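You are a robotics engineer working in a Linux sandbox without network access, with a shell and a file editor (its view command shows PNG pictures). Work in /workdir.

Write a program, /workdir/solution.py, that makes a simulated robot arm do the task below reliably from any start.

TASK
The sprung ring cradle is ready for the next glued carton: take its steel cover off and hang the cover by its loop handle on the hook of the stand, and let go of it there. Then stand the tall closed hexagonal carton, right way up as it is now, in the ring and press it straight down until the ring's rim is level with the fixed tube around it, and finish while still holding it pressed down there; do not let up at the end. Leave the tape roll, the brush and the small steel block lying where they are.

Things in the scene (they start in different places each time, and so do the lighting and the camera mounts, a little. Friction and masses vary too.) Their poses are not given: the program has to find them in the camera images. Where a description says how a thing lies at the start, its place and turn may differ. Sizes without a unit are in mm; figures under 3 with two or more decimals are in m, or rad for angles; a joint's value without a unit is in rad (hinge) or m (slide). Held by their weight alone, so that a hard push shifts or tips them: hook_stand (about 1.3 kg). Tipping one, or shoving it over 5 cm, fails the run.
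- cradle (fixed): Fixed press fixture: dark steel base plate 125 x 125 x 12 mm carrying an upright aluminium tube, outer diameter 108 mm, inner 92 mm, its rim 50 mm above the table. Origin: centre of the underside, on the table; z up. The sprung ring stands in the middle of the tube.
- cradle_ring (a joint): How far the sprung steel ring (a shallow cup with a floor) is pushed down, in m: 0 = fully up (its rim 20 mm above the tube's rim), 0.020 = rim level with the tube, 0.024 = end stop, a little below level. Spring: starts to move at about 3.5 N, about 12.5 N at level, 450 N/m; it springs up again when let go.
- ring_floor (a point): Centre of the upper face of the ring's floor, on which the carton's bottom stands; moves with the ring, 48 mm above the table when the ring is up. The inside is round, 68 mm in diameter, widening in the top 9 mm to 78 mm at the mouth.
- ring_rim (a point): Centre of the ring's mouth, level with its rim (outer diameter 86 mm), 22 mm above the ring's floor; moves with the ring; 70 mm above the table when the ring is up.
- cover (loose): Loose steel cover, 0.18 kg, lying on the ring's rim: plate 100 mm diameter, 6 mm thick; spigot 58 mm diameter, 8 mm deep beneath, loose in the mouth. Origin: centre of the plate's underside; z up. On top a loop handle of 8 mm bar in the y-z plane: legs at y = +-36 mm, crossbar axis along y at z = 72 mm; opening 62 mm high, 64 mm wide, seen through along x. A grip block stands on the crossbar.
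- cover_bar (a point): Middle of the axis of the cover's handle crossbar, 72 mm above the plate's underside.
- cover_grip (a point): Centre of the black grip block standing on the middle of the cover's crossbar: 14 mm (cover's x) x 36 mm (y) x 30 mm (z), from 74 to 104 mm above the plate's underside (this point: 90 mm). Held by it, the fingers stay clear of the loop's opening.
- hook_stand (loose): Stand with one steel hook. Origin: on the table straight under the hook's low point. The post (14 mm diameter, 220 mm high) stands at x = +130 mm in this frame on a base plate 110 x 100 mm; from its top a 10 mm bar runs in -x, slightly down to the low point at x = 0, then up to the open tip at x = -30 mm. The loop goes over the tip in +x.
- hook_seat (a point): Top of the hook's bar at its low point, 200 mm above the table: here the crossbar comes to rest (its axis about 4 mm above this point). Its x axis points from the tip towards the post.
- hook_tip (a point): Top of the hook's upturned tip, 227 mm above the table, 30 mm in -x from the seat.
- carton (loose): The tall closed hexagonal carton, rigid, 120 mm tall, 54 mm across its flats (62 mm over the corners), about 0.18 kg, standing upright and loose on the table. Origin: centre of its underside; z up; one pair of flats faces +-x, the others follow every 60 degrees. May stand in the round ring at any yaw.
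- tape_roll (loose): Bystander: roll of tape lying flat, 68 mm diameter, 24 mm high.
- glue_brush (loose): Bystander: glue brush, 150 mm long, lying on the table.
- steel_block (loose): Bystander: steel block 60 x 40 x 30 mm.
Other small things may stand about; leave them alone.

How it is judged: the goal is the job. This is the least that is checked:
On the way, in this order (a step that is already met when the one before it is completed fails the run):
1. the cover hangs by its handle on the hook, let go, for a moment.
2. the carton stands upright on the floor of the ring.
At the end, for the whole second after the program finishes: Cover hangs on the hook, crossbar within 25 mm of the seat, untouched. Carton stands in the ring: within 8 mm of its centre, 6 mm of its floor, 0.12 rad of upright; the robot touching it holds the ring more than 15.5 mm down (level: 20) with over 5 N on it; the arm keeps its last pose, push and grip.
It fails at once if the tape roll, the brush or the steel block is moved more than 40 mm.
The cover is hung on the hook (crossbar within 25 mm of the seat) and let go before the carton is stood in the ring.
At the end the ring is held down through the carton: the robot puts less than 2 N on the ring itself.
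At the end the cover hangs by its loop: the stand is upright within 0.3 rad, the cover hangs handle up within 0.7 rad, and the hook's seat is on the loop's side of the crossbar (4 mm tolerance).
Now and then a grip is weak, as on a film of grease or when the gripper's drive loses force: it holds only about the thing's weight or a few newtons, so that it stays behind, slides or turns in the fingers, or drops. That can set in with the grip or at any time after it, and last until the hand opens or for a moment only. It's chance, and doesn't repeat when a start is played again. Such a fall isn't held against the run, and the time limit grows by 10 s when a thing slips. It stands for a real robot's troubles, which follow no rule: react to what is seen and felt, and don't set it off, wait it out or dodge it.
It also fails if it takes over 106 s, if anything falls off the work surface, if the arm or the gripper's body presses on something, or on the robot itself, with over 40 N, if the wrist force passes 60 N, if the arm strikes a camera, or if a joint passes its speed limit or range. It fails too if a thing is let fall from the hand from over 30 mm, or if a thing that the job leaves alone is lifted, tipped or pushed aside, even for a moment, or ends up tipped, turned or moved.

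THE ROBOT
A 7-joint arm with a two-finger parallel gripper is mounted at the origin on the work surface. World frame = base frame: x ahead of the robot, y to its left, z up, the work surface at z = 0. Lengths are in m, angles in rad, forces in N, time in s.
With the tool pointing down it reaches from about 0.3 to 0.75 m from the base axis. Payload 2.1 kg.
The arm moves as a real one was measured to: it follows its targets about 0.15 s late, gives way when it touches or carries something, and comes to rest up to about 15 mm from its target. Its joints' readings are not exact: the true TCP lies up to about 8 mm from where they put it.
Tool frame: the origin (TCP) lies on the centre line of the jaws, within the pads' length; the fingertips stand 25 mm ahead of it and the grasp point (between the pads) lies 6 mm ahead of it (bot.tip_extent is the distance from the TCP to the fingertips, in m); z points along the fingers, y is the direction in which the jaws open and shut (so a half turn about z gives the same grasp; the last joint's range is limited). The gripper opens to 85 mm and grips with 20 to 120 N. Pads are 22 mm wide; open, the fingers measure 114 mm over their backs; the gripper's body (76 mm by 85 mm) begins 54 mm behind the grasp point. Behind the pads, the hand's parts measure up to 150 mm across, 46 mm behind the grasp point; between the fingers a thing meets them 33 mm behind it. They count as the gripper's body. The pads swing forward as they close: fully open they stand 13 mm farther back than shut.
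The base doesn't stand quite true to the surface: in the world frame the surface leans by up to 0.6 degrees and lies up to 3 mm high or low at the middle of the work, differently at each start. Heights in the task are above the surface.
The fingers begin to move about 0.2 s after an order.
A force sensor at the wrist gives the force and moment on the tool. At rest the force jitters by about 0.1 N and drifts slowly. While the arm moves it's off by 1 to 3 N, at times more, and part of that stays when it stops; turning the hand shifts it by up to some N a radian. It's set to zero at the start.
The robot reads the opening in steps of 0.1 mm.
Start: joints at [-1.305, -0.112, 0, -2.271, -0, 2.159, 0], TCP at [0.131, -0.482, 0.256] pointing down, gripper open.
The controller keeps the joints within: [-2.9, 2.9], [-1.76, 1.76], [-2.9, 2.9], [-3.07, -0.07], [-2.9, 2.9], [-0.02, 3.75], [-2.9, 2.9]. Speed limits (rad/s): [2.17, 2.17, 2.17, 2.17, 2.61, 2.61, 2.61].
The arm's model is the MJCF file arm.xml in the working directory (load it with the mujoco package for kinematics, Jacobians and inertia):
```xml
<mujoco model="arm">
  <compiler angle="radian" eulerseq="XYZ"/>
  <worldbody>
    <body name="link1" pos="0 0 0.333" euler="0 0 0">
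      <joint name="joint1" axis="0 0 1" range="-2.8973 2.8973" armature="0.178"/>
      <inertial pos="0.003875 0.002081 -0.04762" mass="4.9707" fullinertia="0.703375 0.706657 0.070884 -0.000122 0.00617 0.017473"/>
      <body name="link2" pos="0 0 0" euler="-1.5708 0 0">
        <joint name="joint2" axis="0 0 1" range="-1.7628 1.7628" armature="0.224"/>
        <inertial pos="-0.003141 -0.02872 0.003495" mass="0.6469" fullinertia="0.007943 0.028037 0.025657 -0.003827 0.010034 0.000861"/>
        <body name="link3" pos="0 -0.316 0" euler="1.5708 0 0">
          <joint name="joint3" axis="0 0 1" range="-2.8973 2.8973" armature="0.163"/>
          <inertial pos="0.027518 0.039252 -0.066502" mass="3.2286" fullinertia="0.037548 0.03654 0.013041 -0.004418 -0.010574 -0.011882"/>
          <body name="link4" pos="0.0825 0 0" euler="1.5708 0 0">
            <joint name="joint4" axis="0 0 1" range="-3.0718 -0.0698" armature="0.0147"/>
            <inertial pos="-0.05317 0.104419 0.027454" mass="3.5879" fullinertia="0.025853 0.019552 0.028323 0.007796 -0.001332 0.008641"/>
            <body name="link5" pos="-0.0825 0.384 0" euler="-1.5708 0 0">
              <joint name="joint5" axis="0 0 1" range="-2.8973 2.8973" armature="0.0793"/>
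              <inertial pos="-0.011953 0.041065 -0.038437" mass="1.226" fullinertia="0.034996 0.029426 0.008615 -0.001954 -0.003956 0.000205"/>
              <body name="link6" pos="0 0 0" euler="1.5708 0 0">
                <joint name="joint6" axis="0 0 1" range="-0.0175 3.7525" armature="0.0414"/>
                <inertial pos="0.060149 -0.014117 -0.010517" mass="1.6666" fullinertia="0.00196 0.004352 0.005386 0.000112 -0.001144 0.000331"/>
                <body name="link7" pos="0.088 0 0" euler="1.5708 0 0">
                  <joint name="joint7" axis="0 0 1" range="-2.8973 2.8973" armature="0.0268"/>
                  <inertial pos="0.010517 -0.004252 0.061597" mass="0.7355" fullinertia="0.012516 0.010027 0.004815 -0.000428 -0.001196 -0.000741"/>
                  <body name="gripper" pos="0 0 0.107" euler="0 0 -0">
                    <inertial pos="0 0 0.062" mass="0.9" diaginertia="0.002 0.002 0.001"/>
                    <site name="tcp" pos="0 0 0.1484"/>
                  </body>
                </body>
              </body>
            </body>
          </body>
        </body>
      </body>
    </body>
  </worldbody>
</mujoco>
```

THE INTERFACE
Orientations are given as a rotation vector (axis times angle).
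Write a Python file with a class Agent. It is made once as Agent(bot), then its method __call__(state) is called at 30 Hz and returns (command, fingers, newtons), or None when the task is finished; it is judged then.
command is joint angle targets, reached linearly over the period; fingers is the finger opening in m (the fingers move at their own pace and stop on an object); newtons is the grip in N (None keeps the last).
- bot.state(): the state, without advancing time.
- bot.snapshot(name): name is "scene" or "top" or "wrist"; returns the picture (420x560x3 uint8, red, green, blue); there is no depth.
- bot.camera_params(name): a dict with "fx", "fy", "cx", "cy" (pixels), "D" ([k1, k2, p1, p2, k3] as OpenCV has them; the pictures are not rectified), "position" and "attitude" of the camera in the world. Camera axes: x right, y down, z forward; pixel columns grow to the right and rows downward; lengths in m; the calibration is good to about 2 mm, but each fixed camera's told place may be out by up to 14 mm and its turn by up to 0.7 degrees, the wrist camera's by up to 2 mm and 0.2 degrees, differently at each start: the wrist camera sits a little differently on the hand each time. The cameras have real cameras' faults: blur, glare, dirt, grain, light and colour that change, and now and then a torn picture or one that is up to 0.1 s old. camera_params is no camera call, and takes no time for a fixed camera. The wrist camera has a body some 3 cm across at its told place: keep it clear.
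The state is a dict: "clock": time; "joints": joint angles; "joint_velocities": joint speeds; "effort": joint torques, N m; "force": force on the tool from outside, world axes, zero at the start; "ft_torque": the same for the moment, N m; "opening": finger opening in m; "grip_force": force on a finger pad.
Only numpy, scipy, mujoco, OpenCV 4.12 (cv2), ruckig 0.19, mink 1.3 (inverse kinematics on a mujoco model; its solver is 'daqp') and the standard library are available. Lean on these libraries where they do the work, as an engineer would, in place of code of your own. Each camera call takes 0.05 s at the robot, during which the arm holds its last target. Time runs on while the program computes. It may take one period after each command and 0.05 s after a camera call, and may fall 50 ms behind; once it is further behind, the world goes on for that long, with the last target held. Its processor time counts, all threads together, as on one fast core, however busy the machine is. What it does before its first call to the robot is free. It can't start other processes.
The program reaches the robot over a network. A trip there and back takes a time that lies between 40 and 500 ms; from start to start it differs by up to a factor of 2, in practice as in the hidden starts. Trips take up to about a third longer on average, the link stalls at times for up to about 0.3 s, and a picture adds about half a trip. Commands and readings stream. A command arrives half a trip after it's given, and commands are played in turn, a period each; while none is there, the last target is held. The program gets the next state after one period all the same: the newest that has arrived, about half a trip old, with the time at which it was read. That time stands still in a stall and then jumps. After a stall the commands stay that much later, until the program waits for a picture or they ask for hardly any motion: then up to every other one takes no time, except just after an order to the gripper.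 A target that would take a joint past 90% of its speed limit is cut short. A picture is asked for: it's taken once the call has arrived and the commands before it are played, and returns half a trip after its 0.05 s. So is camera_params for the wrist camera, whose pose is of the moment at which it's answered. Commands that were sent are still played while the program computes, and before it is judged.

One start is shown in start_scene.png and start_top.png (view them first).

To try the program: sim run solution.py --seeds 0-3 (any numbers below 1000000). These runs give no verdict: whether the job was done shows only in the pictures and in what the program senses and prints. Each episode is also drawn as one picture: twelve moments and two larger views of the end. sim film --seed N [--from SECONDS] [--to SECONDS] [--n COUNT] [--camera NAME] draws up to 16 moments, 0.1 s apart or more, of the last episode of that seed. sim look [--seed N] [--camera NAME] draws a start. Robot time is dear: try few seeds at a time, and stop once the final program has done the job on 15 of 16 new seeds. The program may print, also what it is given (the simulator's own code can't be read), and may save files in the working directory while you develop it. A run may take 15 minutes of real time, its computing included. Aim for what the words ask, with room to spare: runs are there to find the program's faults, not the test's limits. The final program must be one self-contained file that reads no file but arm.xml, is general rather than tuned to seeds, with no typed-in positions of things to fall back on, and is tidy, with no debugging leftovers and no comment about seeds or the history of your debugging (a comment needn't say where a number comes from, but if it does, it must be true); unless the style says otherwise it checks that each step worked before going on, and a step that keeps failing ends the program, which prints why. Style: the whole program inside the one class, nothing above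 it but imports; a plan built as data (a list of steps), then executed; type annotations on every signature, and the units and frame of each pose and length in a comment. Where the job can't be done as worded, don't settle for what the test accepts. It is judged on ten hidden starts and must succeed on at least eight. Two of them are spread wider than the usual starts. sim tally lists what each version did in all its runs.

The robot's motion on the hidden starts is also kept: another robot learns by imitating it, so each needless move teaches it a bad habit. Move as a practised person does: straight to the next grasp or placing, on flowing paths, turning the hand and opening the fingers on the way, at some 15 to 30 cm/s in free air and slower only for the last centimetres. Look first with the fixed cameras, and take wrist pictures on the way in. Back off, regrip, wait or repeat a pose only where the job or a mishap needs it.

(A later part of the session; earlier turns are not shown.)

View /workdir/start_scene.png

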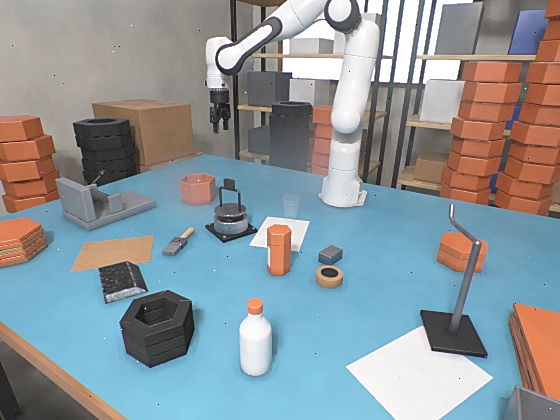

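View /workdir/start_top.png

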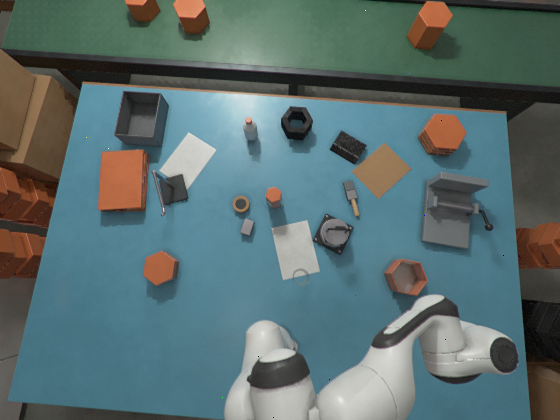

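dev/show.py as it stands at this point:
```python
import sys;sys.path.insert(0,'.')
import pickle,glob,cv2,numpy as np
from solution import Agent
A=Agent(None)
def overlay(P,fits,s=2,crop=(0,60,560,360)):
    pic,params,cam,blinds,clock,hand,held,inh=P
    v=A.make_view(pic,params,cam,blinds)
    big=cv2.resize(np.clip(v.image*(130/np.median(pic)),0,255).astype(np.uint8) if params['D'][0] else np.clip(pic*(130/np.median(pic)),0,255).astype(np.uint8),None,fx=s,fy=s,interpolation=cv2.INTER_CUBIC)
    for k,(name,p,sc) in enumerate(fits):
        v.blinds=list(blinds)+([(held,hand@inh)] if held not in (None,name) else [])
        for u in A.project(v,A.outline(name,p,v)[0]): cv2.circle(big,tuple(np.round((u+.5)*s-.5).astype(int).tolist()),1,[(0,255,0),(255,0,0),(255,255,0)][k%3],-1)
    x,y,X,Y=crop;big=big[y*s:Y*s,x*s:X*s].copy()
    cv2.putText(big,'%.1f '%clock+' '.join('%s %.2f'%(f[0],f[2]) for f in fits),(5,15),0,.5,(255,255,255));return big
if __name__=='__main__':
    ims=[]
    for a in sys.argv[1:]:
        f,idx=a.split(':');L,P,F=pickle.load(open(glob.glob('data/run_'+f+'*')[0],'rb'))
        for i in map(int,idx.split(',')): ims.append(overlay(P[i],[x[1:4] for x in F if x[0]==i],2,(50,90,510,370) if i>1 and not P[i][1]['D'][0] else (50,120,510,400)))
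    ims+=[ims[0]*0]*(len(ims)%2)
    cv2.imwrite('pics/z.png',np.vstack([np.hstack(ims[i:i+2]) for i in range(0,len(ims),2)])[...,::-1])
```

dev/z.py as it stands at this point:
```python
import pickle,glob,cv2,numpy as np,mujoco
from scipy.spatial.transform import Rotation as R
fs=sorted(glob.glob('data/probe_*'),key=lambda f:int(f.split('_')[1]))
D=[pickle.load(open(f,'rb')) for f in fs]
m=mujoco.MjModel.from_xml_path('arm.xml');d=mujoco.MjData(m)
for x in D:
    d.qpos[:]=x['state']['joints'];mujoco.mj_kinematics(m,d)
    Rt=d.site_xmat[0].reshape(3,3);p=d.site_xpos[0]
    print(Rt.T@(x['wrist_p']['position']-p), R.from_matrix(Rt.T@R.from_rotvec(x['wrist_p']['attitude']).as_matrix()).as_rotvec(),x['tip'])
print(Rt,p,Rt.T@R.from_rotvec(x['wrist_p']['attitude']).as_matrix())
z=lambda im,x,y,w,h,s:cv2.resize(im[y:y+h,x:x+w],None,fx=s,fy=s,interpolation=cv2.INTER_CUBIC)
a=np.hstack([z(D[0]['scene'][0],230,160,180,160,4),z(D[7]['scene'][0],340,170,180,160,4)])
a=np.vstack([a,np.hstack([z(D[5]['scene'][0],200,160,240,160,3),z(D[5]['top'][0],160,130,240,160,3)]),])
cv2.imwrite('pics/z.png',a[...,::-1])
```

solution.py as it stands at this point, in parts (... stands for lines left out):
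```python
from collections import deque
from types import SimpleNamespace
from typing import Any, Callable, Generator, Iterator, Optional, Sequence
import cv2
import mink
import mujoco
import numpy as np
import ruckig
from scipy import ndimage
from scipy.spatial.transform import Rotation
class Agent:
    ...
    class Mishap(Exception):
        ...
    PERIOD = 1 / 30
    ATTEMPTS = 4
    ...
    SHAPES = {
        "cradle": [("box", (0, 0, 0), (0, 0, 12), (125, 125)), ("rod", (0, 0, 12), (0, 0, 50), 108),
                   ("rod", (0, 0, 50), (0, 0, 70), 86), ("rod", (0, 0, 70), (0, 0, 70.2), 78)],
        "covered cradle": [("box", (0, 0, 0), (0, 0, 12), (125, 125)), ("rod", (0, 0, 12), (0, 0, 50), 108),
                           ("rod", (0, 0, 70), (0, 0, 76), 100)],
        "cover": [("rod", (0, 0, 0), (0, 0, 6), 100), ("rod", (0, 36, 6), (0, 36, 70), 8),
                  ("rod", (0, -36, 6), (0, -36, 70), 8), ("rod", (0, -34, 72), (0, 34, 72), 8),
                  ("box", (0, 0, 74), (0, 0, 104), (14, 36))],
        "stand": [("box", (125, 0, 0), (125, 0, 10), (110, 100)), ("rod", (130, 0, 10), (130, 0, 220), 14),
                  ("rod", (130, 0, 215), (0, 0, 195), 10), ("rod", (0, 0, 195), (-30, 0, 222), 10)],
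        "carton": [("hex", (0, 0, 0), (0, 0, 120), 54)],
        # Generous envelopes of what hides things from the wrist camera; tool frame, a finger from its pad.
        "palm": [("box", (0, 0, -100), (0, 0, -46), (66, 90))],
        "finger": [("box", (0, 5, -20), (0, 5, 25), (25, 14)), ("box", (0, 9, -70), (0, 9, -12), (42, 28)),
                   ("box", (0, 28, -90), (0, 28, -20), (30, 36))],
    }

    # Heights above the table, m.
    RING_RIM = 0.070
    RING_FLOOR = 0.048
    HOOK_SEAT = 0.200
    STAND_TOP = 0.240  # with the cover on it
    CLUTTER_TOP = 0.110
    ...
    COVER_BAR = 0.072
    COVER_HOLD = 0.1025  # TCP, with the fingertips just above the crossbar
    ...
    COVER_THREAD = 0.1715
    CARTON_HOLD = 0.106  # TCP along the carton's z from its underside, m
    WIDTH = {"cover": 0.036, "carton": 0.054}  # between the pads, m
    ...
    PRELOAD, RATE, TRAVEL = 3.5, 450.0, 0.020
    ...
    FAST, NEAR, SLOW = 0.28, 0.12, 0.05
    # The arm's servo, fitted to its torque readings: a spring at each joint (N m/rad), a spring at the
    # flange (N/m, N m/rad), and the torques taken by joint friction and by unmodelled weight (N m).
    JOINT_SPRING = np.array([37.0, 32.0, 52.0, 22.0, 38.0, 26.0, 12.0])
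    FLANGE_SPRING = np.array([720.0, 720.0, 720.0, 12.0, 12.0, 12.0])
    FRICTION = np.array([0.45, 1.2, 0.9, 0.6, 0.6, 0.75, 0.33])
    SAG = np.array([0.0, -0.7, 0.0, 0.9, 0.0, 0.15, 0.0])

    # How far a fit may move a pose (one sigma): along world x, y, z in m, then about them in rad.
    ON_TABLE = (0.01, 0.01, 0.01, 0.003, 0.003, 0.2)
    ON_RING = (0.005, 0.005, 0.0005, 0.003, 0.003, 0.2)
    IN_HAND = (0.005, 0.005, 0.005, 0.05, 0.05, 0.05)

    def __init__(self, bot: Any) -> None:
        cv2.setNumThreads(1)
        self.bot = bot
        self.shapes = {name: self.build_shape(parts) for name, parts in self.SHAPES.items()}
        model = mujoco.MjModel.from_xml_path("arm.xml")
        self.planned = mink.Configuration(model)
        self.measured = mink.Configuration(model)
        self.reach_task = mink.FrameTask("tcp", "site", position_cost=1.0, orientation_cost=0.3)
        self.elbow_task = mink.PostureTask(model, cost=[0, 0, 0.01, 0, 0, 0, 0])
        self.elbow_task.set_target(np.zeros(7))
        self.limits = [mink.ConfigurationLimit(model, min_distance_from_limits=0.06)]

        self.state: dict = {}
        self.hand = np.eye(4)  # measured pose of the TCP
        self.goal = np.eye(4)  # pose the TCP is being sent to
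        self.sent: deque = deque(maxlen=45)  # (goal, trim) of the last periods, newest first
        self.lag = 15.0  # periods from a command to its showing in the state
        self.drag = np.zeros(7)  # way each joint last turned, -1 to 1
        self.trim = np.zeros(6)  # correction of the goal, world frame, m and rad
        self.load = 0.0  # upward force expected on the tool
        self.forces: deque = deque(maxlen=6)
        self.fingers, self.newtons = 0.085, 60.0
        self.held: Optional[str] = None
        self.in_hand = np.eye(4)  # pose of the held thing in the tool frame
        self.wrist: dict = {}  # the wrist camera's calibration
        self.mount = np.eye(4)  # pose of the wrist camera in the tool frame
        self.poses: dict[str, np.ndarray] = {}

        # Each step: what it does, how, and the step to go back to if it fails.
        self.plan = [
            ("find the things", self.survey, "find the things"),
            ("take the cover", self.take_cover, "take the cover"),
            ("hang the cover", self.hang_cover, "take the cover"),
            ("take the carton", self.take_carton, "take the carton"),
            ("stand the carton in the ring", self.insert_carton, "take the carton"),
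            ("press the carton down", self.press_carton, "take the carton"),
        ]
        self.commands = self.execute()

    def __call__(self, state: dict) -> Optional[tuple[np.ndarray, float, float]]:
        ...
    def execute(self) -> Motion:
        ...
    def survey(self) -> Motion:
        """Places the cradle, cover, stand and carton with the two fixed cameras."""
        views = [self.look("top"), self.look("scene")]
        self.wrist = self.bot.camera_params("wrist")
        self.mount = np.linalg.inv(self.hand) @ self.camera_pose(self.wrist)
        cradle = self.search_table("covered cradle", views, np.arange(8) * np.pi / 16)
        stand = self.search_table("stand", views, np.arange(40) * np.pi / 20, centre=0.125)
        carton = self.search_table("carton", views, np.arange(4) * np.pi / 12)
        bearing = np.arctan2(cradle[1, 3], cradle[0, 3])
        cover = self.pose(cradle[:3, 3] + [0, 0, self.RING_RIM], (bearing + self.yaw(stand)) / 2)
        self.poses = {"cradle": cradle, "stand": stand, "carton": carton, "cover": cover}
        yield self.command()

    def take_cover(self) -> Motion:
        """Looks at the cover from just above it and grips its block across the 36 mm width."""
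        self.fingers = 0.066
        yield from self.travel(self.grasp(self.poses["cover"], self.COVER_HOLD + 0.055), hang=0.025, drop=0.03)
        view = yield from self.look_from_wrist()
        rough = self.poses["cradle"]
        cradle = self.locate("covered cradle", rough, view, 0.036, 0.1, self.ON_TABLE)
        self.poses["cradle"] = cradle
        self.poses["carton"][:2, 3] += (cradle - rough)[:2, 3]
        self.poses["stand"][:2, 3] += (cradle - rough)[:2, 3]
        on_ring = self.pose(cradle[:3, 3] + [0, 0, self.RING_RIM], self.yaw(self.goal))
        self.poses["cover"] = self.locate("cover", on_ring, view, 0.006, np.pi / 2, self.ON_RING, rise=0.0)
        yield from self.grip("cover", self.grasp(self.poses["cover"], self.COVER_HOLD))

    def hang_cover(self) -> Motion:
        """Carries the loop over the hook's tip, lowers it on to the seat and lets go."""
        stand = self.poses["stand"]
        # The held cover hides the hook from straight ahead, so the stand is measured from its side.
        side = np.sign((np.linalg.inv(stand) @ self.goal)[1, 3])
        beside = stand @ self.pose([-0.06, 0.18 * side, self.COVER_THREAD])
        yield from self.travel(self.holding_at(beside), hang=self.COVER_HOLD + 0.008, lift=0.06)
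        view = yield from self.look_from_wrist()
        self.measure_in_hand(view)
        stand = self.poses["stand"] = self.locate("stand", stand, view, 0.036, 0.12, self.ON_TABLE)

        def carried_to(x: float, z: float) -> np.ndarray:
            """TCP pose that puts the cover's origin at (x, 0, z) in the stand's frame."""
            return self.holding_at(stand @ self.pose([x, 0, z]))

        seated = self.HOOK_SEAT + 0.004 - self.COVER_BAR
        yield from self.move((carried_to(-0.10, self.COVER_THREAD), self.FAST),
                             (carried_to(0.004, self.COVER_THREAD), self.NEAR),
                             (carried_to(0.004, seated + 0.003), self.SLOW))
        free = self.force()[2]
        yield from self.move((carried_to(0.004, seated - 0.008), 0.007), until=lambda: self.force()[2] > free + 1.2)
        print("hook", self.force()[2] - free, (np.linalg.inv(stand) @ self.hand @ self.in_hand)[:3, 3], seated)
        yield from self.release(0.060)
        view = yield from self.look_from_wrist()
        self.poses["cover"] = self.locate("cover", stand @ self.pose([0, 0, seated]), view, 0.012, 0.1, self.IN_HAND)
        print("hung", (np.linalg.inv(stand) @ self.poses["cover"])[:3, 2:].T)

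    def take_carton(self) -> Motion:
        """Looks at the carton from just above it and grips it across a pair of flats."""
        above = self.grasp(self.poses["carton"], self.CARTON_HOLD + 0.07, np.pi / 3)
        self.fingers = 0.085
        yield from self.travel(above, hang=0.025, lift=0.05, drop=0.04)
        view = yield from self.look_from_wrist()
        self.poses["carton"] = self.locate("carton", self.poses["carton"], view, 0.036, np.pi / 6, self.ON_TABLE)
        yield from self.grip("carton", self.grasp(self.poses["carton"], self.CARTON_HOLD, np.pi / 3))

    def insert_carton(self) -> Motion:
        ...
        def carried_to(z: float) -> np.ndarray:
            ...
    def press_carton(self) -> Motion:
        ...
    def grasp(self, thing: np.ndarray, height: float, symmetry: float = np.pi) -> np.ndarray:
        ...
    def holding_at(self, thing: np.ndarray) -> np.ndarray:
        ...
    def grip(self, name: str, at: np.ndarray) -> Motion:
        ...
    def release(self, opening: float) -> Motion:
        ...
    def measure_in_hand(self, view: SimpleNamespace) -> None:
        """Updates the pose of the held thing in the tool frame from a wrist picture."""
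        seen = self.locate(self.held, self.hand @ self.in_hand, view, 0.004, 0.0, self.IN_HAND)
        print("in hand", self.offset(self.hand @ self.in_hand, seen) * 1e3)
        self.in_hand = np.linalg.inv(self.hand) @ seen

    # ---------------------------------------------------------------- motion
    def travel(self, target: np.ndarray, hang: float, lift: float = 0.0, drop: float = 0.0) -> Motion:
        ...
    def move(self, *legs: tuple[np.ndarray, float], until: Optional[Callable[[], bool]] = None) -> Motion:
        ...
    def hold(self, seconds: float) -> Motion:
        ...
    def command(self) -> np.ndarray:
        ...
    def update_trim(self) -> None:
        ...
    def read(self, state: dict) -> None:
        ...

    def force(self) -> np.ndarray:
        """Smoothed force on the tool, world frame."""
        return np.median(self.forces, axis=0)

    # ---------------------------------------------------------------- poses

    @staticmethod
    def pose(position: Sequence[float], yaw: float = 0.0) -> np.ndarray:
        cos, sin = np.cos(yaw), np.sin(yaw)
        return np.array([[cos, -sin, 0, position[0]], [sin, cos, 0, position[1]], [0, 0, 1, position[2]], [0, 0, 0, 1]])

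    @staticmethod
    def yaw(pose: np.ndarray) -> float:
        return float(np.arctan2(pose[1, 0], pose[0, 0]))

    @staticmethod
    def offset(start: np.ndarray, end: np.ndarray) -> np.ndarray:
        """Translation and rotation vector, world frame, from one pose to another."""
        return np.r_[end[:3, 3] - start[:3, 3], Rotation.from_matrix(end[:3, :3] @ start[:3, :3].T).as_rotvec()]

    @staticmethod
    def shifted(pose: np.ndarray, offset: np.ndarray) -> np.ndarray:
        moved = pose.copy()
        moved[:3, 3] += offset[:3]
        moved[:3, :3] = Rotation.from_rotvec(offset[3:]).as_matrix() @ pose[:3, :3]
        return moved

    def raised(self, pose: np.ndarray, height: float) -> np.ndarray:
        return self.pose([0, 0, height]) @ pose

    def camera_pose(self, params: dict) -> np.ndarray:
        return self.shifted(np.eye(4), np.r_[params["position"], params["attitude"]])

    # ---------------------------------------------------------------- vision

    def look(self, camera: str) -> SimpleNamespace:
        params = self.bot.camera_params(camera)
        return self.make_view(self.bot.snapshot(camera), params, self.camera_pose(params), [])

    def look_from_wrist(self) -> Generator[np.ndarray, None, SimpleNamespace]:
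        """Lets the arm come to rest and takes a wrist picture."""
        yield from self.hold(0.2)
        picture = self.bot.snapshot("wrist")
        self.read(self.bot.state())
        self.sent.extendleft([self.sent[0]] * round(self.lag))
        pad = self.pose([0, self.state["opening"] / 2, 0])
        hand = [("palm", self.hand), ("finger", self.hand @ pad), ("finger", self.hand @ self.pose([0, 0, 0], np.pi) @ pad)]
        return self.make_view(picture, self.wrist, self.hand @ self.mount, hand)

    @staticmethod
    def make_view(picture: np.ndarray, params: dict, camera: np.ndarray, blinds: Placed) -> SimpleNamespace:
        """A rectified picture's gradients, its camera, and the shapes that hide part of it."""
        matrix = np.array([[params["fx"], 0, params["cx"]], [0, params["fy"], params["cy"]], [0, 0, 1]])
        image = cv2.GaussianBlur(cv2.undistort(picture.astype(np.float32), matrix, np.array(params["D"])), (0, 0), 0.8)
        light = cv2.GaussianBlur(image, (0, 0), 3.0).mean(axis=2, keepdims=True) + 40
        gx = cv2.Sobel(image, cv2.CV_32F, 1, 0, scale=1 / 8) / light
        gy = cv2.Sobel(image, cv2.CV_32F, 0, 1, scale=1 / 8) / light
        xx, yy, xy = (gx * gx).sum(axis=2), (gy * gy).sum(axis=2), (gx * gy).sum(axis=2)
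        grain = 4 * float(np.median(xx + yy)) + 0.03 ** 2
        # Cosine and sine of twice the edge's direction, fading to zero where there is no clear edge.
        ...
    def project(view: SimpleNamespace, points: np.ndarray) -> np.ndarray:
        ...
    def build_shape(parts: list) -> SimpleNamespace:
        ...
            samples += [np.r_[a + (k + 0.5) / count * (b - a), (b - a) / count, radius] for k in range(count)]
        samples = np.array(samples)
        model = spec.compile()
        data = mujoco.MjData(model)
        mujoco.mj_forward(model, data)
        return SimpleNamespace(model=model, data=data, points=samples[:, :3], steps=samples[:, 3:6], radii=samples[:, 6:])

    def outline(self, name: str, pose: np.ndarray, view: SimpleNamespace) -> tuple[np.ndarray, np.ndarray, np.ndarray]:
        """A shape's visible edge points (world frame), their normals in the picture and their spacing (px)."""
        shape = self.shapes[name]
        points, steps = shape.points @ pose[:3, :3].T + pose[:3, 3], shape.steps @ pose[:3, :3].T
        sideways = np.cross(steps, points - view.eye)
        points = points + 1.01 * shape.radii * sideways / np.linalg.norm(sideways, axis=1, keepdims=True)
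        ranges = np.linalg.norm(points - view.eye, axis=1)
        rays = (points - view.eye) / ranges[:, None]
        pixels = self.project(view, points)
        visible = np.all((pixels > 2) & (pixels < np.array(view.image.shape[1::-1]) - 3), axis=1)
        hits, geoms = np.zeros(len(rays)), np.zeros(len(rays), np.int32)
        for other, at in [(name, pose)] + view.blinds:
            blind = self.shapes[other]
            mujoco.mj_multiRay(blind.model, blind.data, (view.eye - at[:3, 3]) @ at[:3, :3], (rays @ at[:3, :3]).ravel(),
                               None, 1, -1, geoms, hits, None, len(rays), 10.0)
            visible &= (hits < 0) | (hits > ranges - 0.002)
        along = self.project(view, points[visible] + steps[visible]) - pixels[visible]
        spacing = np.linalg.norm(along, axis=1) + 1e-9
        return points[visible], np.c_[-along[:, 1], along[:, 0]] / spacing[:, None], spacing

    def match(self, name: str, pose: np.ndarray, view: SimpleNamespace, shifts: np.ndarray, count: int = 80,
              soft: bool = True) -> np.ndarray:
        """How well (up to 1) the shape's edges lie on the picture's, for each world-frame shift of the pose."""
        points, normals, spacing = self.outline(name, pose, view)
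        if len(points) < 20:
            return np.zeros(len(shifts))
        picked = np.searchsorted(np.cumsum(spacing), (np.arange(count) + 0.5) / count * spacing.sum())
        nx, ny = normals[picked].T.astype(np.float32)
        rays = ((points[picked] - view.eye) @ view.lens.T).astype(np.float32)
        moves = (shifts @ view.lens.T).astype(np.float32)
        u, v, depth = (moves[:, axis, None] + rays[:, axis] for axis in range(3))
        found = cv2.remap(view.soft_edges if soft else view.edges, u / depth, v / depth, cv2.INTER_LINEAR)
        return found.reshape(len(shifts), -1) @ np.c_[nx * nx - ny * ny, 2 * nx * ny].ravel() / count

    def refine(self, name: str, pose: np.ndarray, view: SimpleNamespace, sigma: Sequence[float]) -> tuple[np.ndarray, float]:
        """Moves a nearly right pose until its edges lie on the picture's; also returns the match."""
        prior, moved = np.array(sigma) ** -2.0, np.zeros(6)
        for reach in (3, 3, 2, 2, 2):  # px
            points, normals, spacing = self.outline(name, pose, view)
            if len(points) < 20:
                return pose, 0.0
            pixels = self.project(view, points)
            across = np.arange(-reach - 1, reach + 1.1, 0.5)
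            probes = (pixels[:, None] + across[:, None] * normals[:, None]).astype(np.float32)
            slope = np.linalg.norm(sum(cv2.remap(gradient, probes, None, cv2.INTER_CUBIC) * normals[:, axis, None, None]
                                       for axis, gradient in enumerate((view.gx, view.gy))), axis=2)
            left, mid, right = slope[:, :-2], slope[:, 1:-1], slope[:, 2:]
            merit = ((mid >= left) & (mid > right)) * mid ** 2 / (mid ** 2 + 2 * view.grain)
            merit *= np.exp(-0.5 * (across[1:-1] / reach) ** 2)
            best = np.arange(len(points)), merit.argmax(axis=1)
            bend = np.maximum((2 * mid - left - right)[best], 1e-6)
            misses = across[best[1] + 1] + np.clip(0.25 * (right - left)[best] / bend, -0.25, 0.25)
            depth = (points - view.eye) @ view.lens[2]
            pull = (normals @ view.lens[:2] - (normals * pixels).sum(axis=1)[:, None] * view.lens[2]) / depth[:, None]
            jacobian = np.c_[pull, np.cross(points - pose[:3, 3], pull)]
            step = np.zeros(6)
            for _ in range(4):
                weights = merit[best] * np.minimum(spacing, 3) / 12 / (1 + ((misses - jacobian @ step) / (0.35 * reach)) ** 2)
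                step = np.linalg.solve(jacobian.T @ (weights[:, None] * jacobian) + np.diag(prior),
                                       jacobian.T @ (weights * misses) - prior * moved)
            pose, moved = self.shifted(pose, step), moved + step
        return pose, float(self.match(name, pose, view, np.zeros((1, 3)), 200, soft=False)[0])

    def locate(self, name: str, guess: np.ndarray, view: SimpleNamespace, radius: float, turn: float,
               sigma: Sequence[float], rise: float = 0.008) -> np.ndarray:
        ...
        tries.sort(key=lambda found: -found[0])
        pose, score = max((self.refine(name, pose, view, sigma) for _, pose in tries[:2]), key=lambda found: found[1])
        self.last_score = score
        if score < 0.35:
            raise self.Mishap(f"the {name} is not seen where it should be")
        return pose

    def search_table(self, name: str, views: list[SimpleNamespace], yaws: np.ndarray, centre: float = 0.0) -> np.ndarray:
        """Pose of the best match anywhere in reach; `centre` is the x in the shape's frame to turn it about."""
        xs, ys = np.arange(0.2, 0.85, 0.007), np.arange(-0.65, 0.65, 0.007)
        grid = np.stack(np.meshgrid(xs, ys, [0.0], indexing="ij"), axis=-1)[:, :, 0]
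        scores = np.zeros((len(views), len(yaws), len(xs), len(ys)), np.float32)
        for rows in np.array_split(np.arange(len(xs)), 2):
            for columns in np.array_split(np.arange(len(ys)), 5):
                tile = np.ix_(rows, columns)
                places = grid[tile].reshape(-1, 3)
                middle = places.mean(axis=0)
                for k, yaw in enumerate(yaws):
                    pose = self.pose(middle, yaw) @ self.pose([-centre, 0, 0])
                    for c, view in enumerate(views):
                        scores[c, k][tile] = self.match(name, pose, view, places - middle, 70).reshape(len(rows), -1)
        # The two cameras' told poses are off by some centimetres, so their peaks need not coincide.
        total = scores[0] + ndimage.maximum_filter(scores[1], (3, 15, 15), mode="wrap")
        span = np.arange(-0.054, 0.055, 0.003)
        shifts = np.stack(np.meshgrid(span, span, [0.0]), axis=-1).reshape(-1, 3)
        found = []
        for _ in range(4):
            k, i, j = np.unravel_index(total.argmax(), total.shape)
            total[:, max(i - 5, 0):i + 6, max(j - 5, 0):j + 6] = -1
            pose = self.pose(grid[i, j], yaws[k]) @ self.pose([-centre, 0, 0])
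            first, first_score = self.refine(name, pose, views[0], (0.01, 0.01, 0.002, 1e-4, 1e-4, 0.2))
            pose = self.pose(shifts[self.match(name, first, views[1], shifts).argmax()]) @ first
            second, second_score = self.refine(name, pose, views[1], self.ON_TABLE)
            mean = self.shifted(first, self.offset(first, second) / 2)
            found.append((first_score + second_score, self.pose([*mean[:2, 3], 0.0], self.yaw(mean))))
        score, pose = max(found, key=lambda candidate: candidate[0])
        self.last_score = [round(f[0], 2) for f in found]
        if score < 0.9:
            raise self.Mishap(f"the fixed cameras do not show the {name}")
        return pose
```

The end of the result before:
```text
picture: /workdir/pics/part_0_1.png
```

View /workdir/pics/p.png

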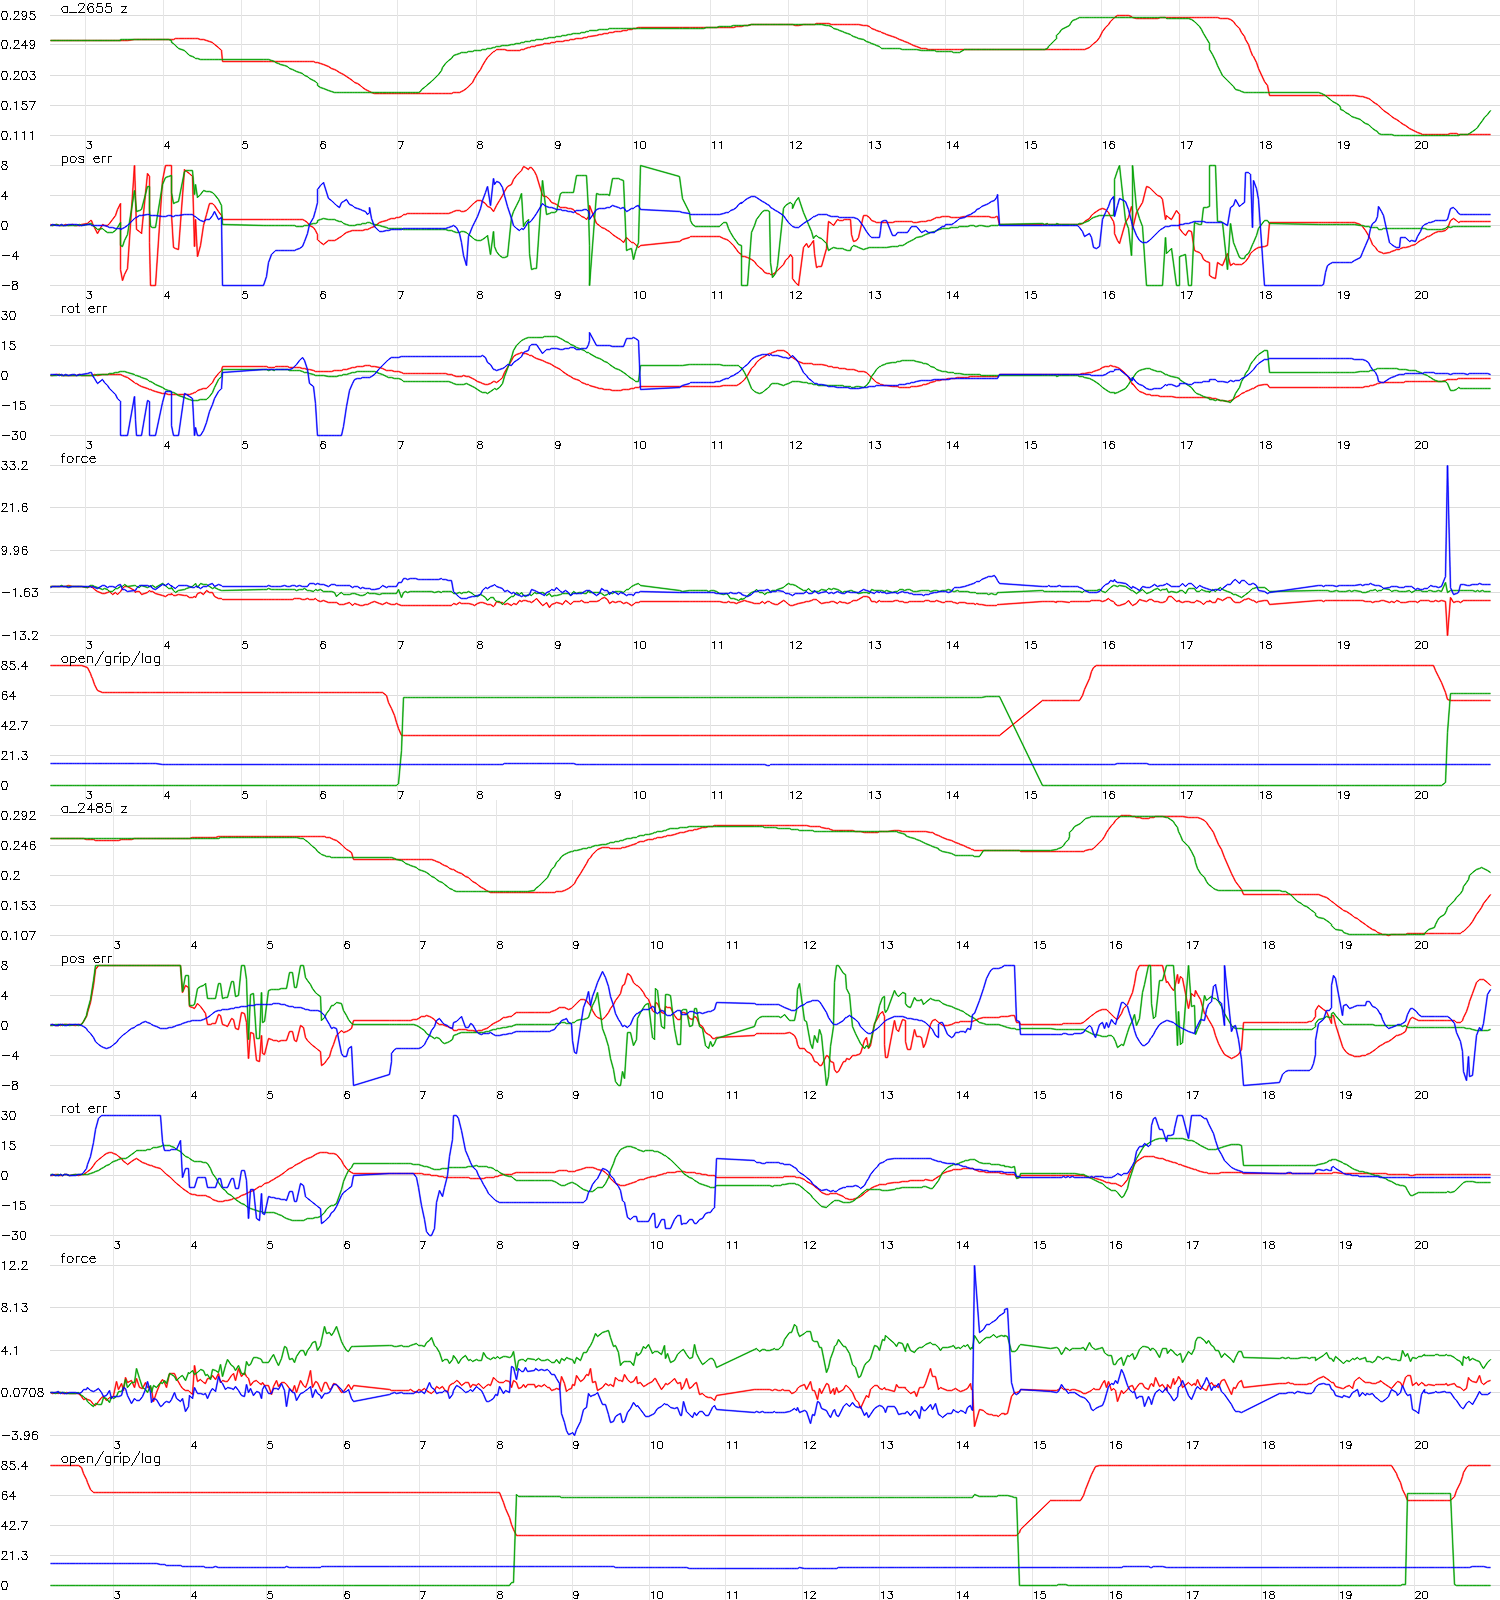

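```bash
cd /workdir; python - <<'E'
import re
s=open('solution.py').read()
def rep(a,b,n=1):
    global s
    assert s.count(a)>=1,a
    s=s.replace(a,b)
def between(a,b,new):
    global s
    i=s.index(a);j=s.index(b,i);s=s[:i]+new+s[j:]
rep('("rod", (0, 0, 195), (-30, 0, 222), 10)]','("rod", (0, 0, 195), (-30, 0, 222), 10),\n                  ("ball", (-30, 0, 222), (-30, 0, 222), 10)]')
rep('[("box", (0, 0, -100), (0, 0, -46), (66, 90))]','[("box", (0, 0, -100), (0, 0, -40), (16, 90)), ("box", (0, 0, -100), (0, 0, -62), (56, 90))]')
rep('[("box", (0, 5, -20), (0, 5, 25), (25, 14)), ("box", (0, 9, -70), (0, 9, -12), (42, 28)),\n                   ("box", (0, 28, -90), (0, 28, -20), (30, 36))]',
    '[("box", (0, 5, -20), (0, 5, 25), (24, 12)), ("box", (0, 7, -70), (0, 7, -16), (41, 20)),\n                   ("box", (0, 22, -90), (0, 22, -19), (29, 24))]')
between('    # How far a fit may move','    def __init__','''    # How far a fit may move a pose (one sigma): along the thing's x, y, z in m, then about them in rad.
    ON_TABLE = (0.01, 0.01, 0.004, 0.003, 0.003, 0.2)
    ON_RING = (0.005, 0.005, 0.0005, 0.003, 0.003, 0.2)
    IN_HAND = (0.006, 0.003, 0.005, 0.01, 0.05, 0.01)
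    SIDEWAYS = (1e-4, 0.005, 1e-4, 1e-4, 1e-4, 1e-4)
    FREE = (0.01, 0.01, 0.01, 0.15, 0.15, 0.15)

''')
between('    @staticmethod\n    def build_shape','    def outline','''    @staticmethod
    def build_shape(parts: list) -> SimpleNamespace:
        """A MuJoCo model for ray casting and points along all edges, in the shape's frame.

        A point with a radius lies inside a round part and is moved out to its outline for each view.
        """
        spec, geom = mujoco.MjSpec(), mujoco.mjtGeom
        samples = []  # (point, step along the edge, radius)

        def add_line(a: np.ndarray, b: np.ndarray, radius: float = 0.0) -> None:
            count = round(np.linalg.norm(b - a) / 0.004)
            samples.extend(np.r_[a + (k + 0.5) / count * (b - a), (b - a) / count, radius] for k in range(count))

        for index, (kind, low, high, size) in enumerate(parts):
            low, high, size = np.array(low) / 1000, np.array(high) / 1000, np.array(size) / 1000
            angles = np.linspace(0, 2 * np.pi, {"hex": 6, "ball": 16}.get(kind, 48), endpoint=False)
            circle = np.c_[np.cos(angles), np.sin(angles), 0 * angles]
            corners = np.zeros((0, 3))
            if kind == "ball":
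                spec.worldbody.add_geom(type=geom.mjGEOM_SPHERE, pos=low, size=[size / 2, 0, 0])
                samples.extend(np.r_[low, 0.003 * way, size / 2] for way in circle)
            elif kind == "rod":
                spec.worldbody.add_geom(type=geom.mjGEOM_CYLINDER, fromto=np.r_[low, high], size=[size / 2, 0, 0])
                add_line(low, high, size / 2)
                add_line(low, high, -size / 2)
                if size > 0.02:
                    corners = circle * size / 2
            else:
                square = np.array([[1, 1, 0], [-1, 1, 0], [-1, -1, 0], [1, -1, 0]])
                corners = circle * size / np.sqrt(3) if kind == "hex" else square * np.r_[size / 2, 0]
                spec.add_mesh(name=str(index), uservert=np.r_[low + corners, high + corners].ravel())
                spec.worldbody.add_geom(type=geom.mjGEOM_MESH, meshname=str(index))
                for corner in corners:
                    add_line(low + corner, high + corner)
            for a, b in zip(corners, np.roll(corners, 1, axis=0)):
                add_line(low + a, low + b)
                add_line(high + a, high + b)
        model = spec.compile()
        data = mujoco.MjData(model)
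        mujoco.mj_forward(model, data)
        points, steps, radii = np.split(np.array(samples), [3, 6], axis=1)
        return SimpleNamespace(model=model, data=data, points=points, steps=steps, radii=radii)

''')
rep('''        for other, at in [(name, pose)] + view.blinds:
''','''        for other, at in [(name, pose)] + [blind for blind in view.blinds if blind[0] != name]:
''')
rep('len(points) < 20:\n            return np.zeros','len(points) < 10:\n            return np.zeros')
between('    def refine(','    def search_table','''    def edge_misses(self, name: str, pose: np.ndarray, view: SimpleNamespace, reach: int) -> np.ndarray:
        """A row per edge point: how far off (px) the nearest edge in the picture lies, how far to trust
        that, and the px it moves per m and rad along and about the thing's own axes."""
        points, normals, spacing = self.outline(name, pose, view)
        if len(points) == 0:
            return np.zeros((0, 8))
        pixels = self.project(view, points)
        across = np.arange(-reach - 1, reach + 1.1, 0.5)
        probes = (pixels[:, None] + across[:, None] * normals[:, None]).astype(np.float32)
        slope = np.linalg.norm(sum(cv2.remap(gradient, probes, None, cv2.INTER_CUBIC) * normals[:, axis, None, None]
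                                   for axis, gradient in enumerate((view.gx, view.gy))), axis=2)
        left, mid, right = slope[:, :-2], slope[:, 1:-1], slope[:, 2:]
        merit = ((mid >= left) & (mid > right)) * mid ** 2 / (mid ** 2 + 2 * view.grain)
        merit *= np.exp(-0.5 * (across[1:-1] / reach) ** 2)
        best = np.arange(len(points)), merit.argmax(axis=1)
        bend = np.maximum((2 * mid - left - right)[best], 1e-6)
        misses = across[best[1] + 1] + np.clip(0.25 * (right - left)[best] / bend, -0.25, 0.25)
        depth = (points - view.eye) @ view.lens[2]
        pull = (normals @ view.lens[:2] - (normals * pixels).sum(axis=1)[:, None] * view.lens[2]) / depth[:, None]
        twist = np.cross(points - pose[:3, 3], pull)
        return np.c_[misses, merit[best] * np.minimum(spacing, 3) / 12, pull @ pose[:3, :3], twist @ pose[:3, :3]]

    def refine(self, name: str, pose: np.ndarray, views: Sequence[SimpleNamespace],
               sigma: Sequence[float]) -> tuple[np.ndarray, float]:
        """Moves a nearly right pose until its edges lie on the pictures'; also returns the match in the first."""
        prior, moved = np.array(sigma) ** -2.0, np.zeros(6)
        for reach in (3, 3, 2, 2, 2):  # px
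            rows = np.vstack([self.edge_misses(name, pose, view, reach) for view in views])
            misses, trust, jacobian = rows[:, 0], rows[:, 1], rows[:, 2:]
            step = np.zeros(6)
            for _ in range(4):
                weights = trust / (1 + ((misses - jacobian @ step) / (0.35 * reach)) ** 2)
                step = np.linalg.solve(jacobian.T @ (weights[:, None] * jacobian) + np.diag(prior),
                                       jacobian.T @ (weights * misses) - prior * moved)
            pose, moved = pose @ self.shifted(np.eye(4), step), moved + step
        return pose, float(self.match(name, pose, views[0], np.zeros((1, 3)), 200, soft=False)[0])

    def locate(self, name: str, guess: np.ndarray, view: SimpleNamespace, radius: float, turn: float,
               sigma: Sequence[float], rise: float = 0.004) -> np.ndarray:
        """Pose of a thing within `radius` sideways, `rise` in height and `turn` in yaw of the guess."""
        span, heights = np.arange(-radius, radius + 1e-6, 0.002), np.arange(-rise, rise + 1e-6, 0.004)
        shifts = np.stack(np.meshgrid(span, span, heights), axis=-1).reshape(-1, 3)
        tries = []
        for angle in np.linspace(-turn, turn, 2 * round(turn / 0.08) + 1):
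            turned = guess @ self.pose([0, 0, 0], angle)
            scores = self.match(name, turned, view, shifts)
            tries.append((scores.max(), self.pose(shifts[scores.argmax()]) @ turned))
        tries.sort(key=lambda found: -found[0])
        pose, score = max((self.refine(name, pose, [view], sigma) for _, pose in tries[:2]), key=lambda found: found[1])
        if score < 0.35:
            raise self.Mishap(f"the {name} is not seen where it should be")
        return pose

''')
rep('views[0], (0.01','views[:1], (0.01');rep('pose, views[1], self.ON_TABLE','pose, views[1:], self.ON_TABLE')
rep('''        self.in_hand = np.linalg.inv(self.hand) @ seen
''','''        self.in_hand = np.linalg.inv(self.hand) @ seen
        view.blinds.append((self.held, seen))
''')
between('        cover = self.pose(cradle[:3, 3] + [0, 0, self.RING_RIM], (bearing','        self.poses = {','''        on_ring = self.pose(cradle[:3, 3] + [0, 0, self.RING_RIM], bearing)
        seen = self.locate("cover", on_ring, views[1], 0.036, np.pi / 2, self.ON_RING, rise=0.0)
        cover = self.pose(on_ring[:3, 3], self.yaw(seen))
''')
rep('''        self.poses["carton"][:2, 3] += (cradle - rough)[:2, 3]
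        self.poses["stand"][:2, 3] += (cradle - rough)[:2, 3]
''','''        self.poses["carton"][:3, 3] += (cradle - rough)[:3, 3]
        self.poses["stand"][:3, 3] += (cradle - rough)[:3, 3]
''')
between('        beside = stand @','    def take_carton','''        beside = stand @ self.pose([-0.04, 0.17 * side, self.COVER_THREAD])
        yield from self.travel(self.holding_at(beside), hang=self.COVER_HOLD + 0.008, lift=0.06)
        side_view = yield from self.look_from_wrist()
        self.measure_in_hand(side_view)
        stand = self.locate("stand", stand, side_view, 0.036, 0.12, self.ON_TABLE, rise=0.0)

        def carried_to(x: float, z: float) -> np.ndarray:
            """TCP pose that puts the cover's origin at (x, 0, z) in the stand's frame."""
            return self.holding_at(stand @ self.pose([x, 0, z]))

        yield from self.move((carried_to(-0.082, self.COVER_THREAD), self.FAST))
        front_view = yield from self.look_from_wrist()
        self.measure_in_hand(front_view)
        s0 = stand
        stand = self.locate("stand", stand, front_view, 0.012, 0.0, self.SIDEWAYS, rise=0.0)
        stand, _ = self.refine("stand", stand, [front_view, side_view], self.ON_TABLE)
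        s1 = stand
        stand, _ = self.refine("stand", stand, [front_view], self.SIDEWAYS)
        print("stand", (np.linalg.inv(s0) @ s1)[:3, 3] * 1e3, (np.linalg.inv(s0) @ stand)[:3, 3] * 1e3, stand[2, 3])
        self.poses["stand"] = stand
        seated = self.HOOK_SEAT + 0.004 - self.COVER_BAR
        free = self.force()[2]
        yield from self.move((carried_to(-0.06, self.COVER_THREAD), self.NEAR),
                             (carried_to(0.005, self.COVER_THREAD), self.NEAR),
                             (carried_to(0.005, seated + 0.006), self.SLOW))
        yield from self.move((carried_to(0.005, seated - 0.008), 0.007), until=lambda: self.force()[2] > free + 1.5)
        print("hook", self.force()[2] - free, (np.linalg.inv(stand) @ self.hand @ self.in_hand)[:3, 3], seated)
        yield from self.release(0.066)
        yield from self.move((self.raised(self.goal, 0.05), self.FAST))
        view = yield from self.look_from_wrist()
        self.poses["cover"] = self.locate("cover", stand @ self.pose([0, 0, seated]), view, 0.012, 0.1, self.FREE)
        print("hung", (np.linalg.inv(stand) @ self.poses["cover"])[:3, 2:].T.ravel())

''')
rep('hang=0.025, lift=0.05, drop=0.04','hang=0.025, drop=0.04')
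rep('''        "carton": [("hex"''','''        # The carton is modelled with a pair of flats facing +-y, as the jaws close.
        "carton": [("hex"''')
open('solution.py','w').write(s)
E
cat > dev/t6.py <<'E'
import sys;sys.path.insert(0,'dev');sys.path.insert(0,'.')
from show import *
import itertools
np.set_printoptions(precision=1,suppress=True)
def blinds(hand,w):
    pad=A.pose([0,w/2,0]);return [("palm",hand),("finger",hand@pad),("finger",hand@A.pose([0,0,0],np.pi)@pad)]
sets=[]
for r,e in (('a_2655','ex_3286'),('a_2485','ex_3287')):
    L,P,F=pickle.load(open(glob.glob('data/run_'+r+'*')[0],'rb'));log,pics,_=pickle.load(open('data/'+e+'.pkl','rb'))
    mount=np.linalg.inv(P[3][5])@P[3][2]
    cov=[f for f in F if f[0]==3 and f[1]=='cover'][0][2];st=[f for f in F if f[1]=='stand'][0][2]
    Ps=[(P[3][0],P[3][1],P[3][2],blinds(P[3][5],.035)+[('cover',cov)],0,None,None,None)]
    for k in (4,5):
        cam=A.camera_pose(pics[k][2]);Ps.append((pics[k][1],pics[k][2],cam,blinds(cam@np.linalg.inv(mount),.036),0,None,None,None))
    sets.append((st,Ps,[A.make_view(*p[:4]) for p in Ps]))
base=list(A.SHAPES['stand'])
for top,tx,tz,lo in [(215,-30,222,195),(220,-30,222,195),(210,-30,222,195),(215,-33,222,195),(215,-27,222,195),(215,-30,225,195)][::-1]:
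    S=list(base);S[2]=('rod',(130,0,top),(0,0,lo),10);S[3]=('rod',(0,0,lo),(tx,0,tz),10);S[4]=('ball',(tx,0,tz),(tx,0,tz),10);A.shapes['stand']=A.build_shape(S);ims=[]
    for st,Ps,vs in sets:
        p=st
        for _ in range(3):p,_=A.refine('stand',p,vs,[.01,.01,.01,.003,.003,.1])
        sc=[A.match('stand',p,v,np.zeros((1,3)),300,False)[0] for v in vs]
        print(top,tx,tz,(np.linalg.inv(st)@p)[:3,3]*1e3,round(p[2,3]*1e3,1),np.round(np.array(sc)*100),end=' | ')
        ims.append(np.hstack([overlay(q,[('stand',p,0)],4,c) for q,c in zip(Ps,[(340,220,500,340) if len(ims)==0 else (60,220,220,340),(210,220,350,340),(210,170,350,290)])]))
    print()
cv2.imwrite('pics/z.png',np.vstack(ims)[...,::-1])
E
python dev/t6.py
```

View /workdir/pics/z.png

```text
215 -30 225 [ 5.7  0.8 -0.6] 6.8 [48. 62. 80.] | 215 -30 225 [-5.9 -0.   0.5] -5.8 [49. 70. 57.] | 
215 -27 222 [ 6.   1.1 -0.8] 6.7 [50. 62. 79.] | 215 -27 222 [-6.2 -0.2  0.5] -5.9 [50. 69. 58.] | 
215 -33 222 [ 5.7  0.5 -0.8] 6.7 [61. 67. 83.] | 215 -33 222 [-5.3 -0.4  0.6] -5.8 [52. 68. 57.] | 
210 -30 222 [5.3 0.6 0.7] 8.1 [49. 64. 80.] | 210 -30 222 [-6.8 -0.2  1.4] -4.9 [51. 69. 58.] | 
220 -30 222 [ 6.5  0.8 -1.5] 5.9 [50. 65. 79.] | 220 -30 222 [-4.8 -0.7 -1.4] -7.8 [52. 69. 57.] | 
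215 -30 222 [ 5.9  0.7 -0.4] 7.0 [50. 64. 80.] | 215 -30 222 [-5.6 -0.3  0.5] -5.9 [50. 69. 58.] |
```

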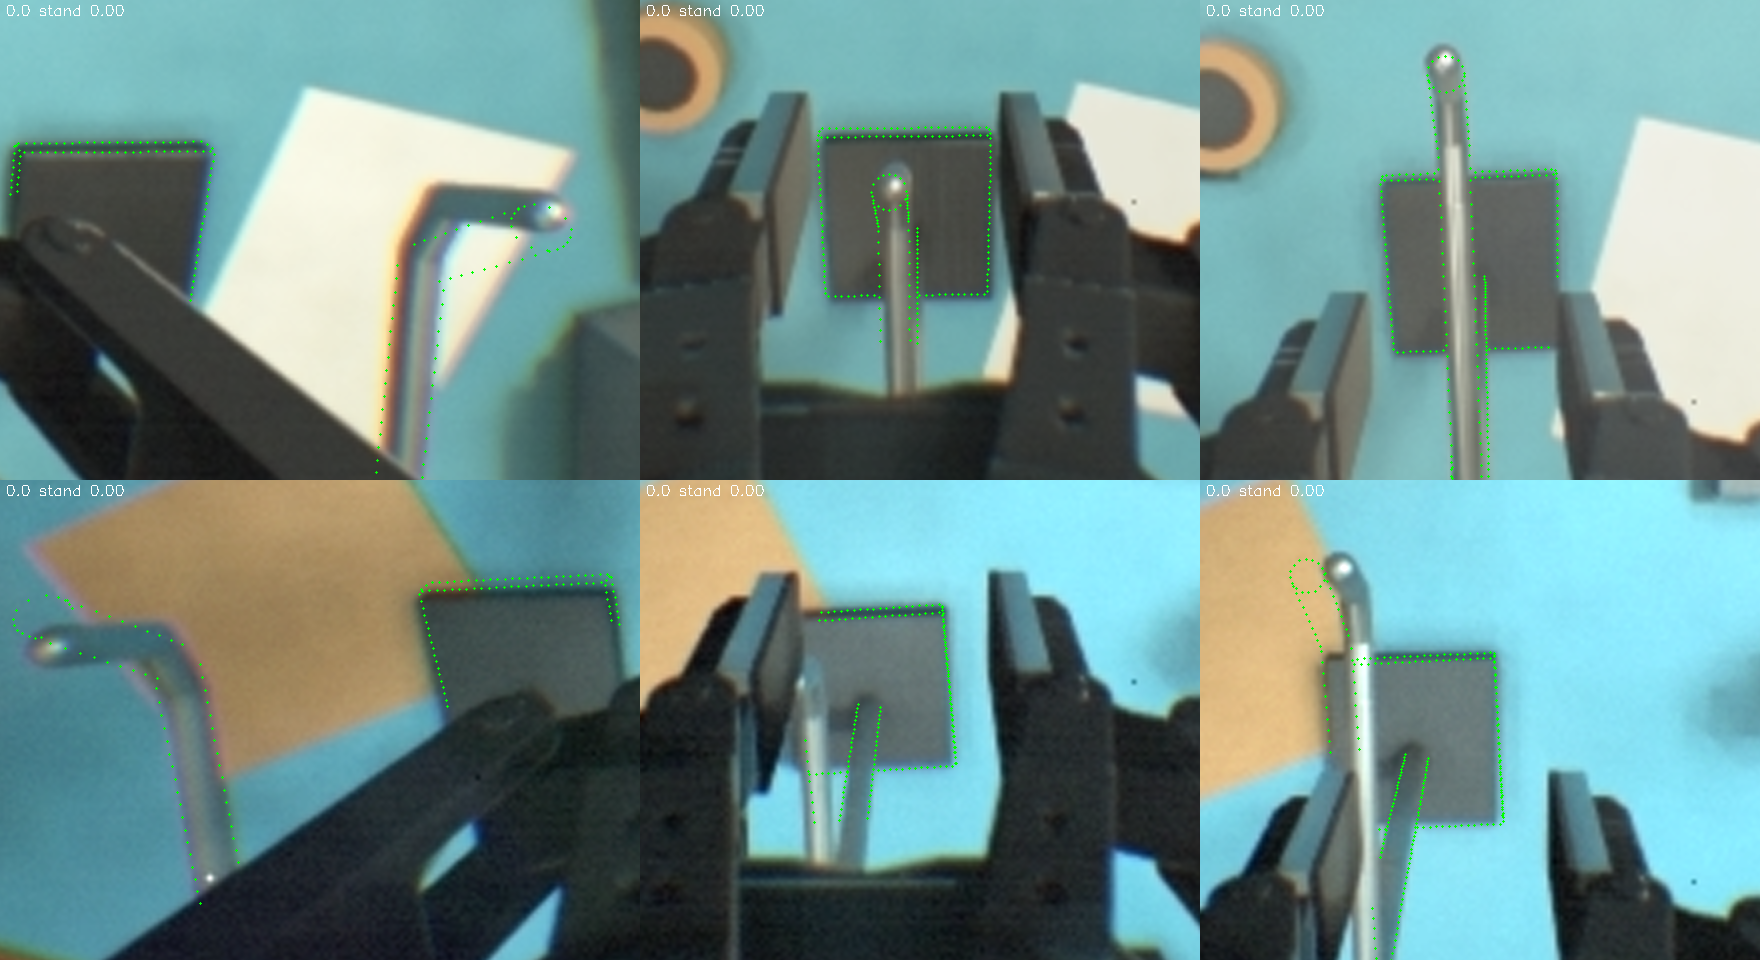

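```bash
cd /workdir; cat > dev/t7.py <<'E'
exec(open('dev/t6.py').read().split('base=list')[0])
from scipy.optimize import least_squares
px=lambda c,u,v:np.array([c[0]+(u+.5)/4-.5,c[1]+(v+.5)/4-.5])
c0,c0b,c1,c2=(340,220),(60,220),(210,220),(210,170)
obs=[(0,0,'tip',px(c0,548,214)),(0,1,'tip',px(c1,256,181)),(0,2,'tip',px(c2,244,62)),(0,0,'mid',px(c0,441,199)),(0,0,'low',px(c0,420,258)),(0,2,'mid',px(c2,251,102)),(0,2,'low',px(c2,253,148)),
(0,0,'c1',px(c0,212,152)),(0,0,'c2',px(c0,22,152)),(0,2,'c1',px(c2,357,175)),(0,2,'c2',px(c2,183,181)),(0,2,'c3',px(c2,357,347)),(0,2,'c4',px(c2,194,352)),(0,1,'c1',px(c1,351,136)),(0,1,'c2',px(c1,181,139)),(0,1,'c3',px(c1,347,294)),(0,1,'c4',px(c1,188,297)),
(1,0,'tip',px(c0b,46,171)),(1,2,'tip',px(c2,139,88)),(1,0,'mid',px(c0b,160,160)),(1,0,'low',px(c0b,190,218)),(1,2,'mid',px(c2,157,118)),(1,2,'low',px(c2,160,165)),
(1,0,'c2',px(c0b,420,120)),(1,0,'c1',px(c0b,607,116)),(1,2,'c1',px(c2,296,178)),(1,2,'c2',px(c2,123,184)),(1,2,'c3',px(c2,302,343)),(1,1,'c1',px(c1,304,134)),(1,1,'c3',px(c1,314,286))]
def res(x):
    bx=x[12];pts=dict(tip=(x[8],0,.222),mid=(x[9],0,x[10]),low=(x[11],0,.195),c1=(bx-.055,.05,x[13]),c2=(bx-.055,-.05,x[13]),c3=(bx+.055,.05,x[13]),c4=(bx+.055,-.05,x[13]))
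    r=[A.project(sets[s][2][v],(sets[s][0]@A.pose(x[4*s:4*s+3],x[4*s+3])@np.r_[pts[k],1])[:3])-u for s,v,k,u in obs]
    return np.r_[np.ravel(r),(x[8]+.03)*1e4]
r=least_squares(res,np.r_[np.zeros(8),-.03,-.02,.2,0,.125,.01],x_scale=.001);print(r.x*1e3,r.fun.std(),[sets[s][0][2,3]+r.x[4*s+2] for s in (0,1)]);print(r.fun[:-1].reshape(-1,2).T)
E
python dev/t7.py
```

```text
[  3.3   1.7  -0.9   3.5  -6.4   9.   10.4 -12.1 -30.  -15.4 195.9   2.4
 126.7   8.3] 1.4890963218171922 [np.float64(0.006544978834834529), np.float64(0.00403152226946494)]
[[-0.9 -1.1  1.  -0.2  0.7  0.5  0.6  0.4 -0.4  0.1 -0.3  0.2  0.1  0.1
  -0.6  0.1 -0.5  0.2 -0.3  0.1 -2.4 -0.4 -0.4 -0.2  0.8  1.8  1.8  0.1
   1.9  0.3]
 [ 0.8  0.7  0.8  2.2  1.2 -1.5  0.4 -1.2 -0.9 -0.8 -1.  -1.  -0.9 -1.
  -1.5 -1.  -1.3 -4.8  2.6 -2.4 -3.   1.6  2.7 -1.2 -0.1  2.5  0.8  3.2
   2.6  3.4]]
```

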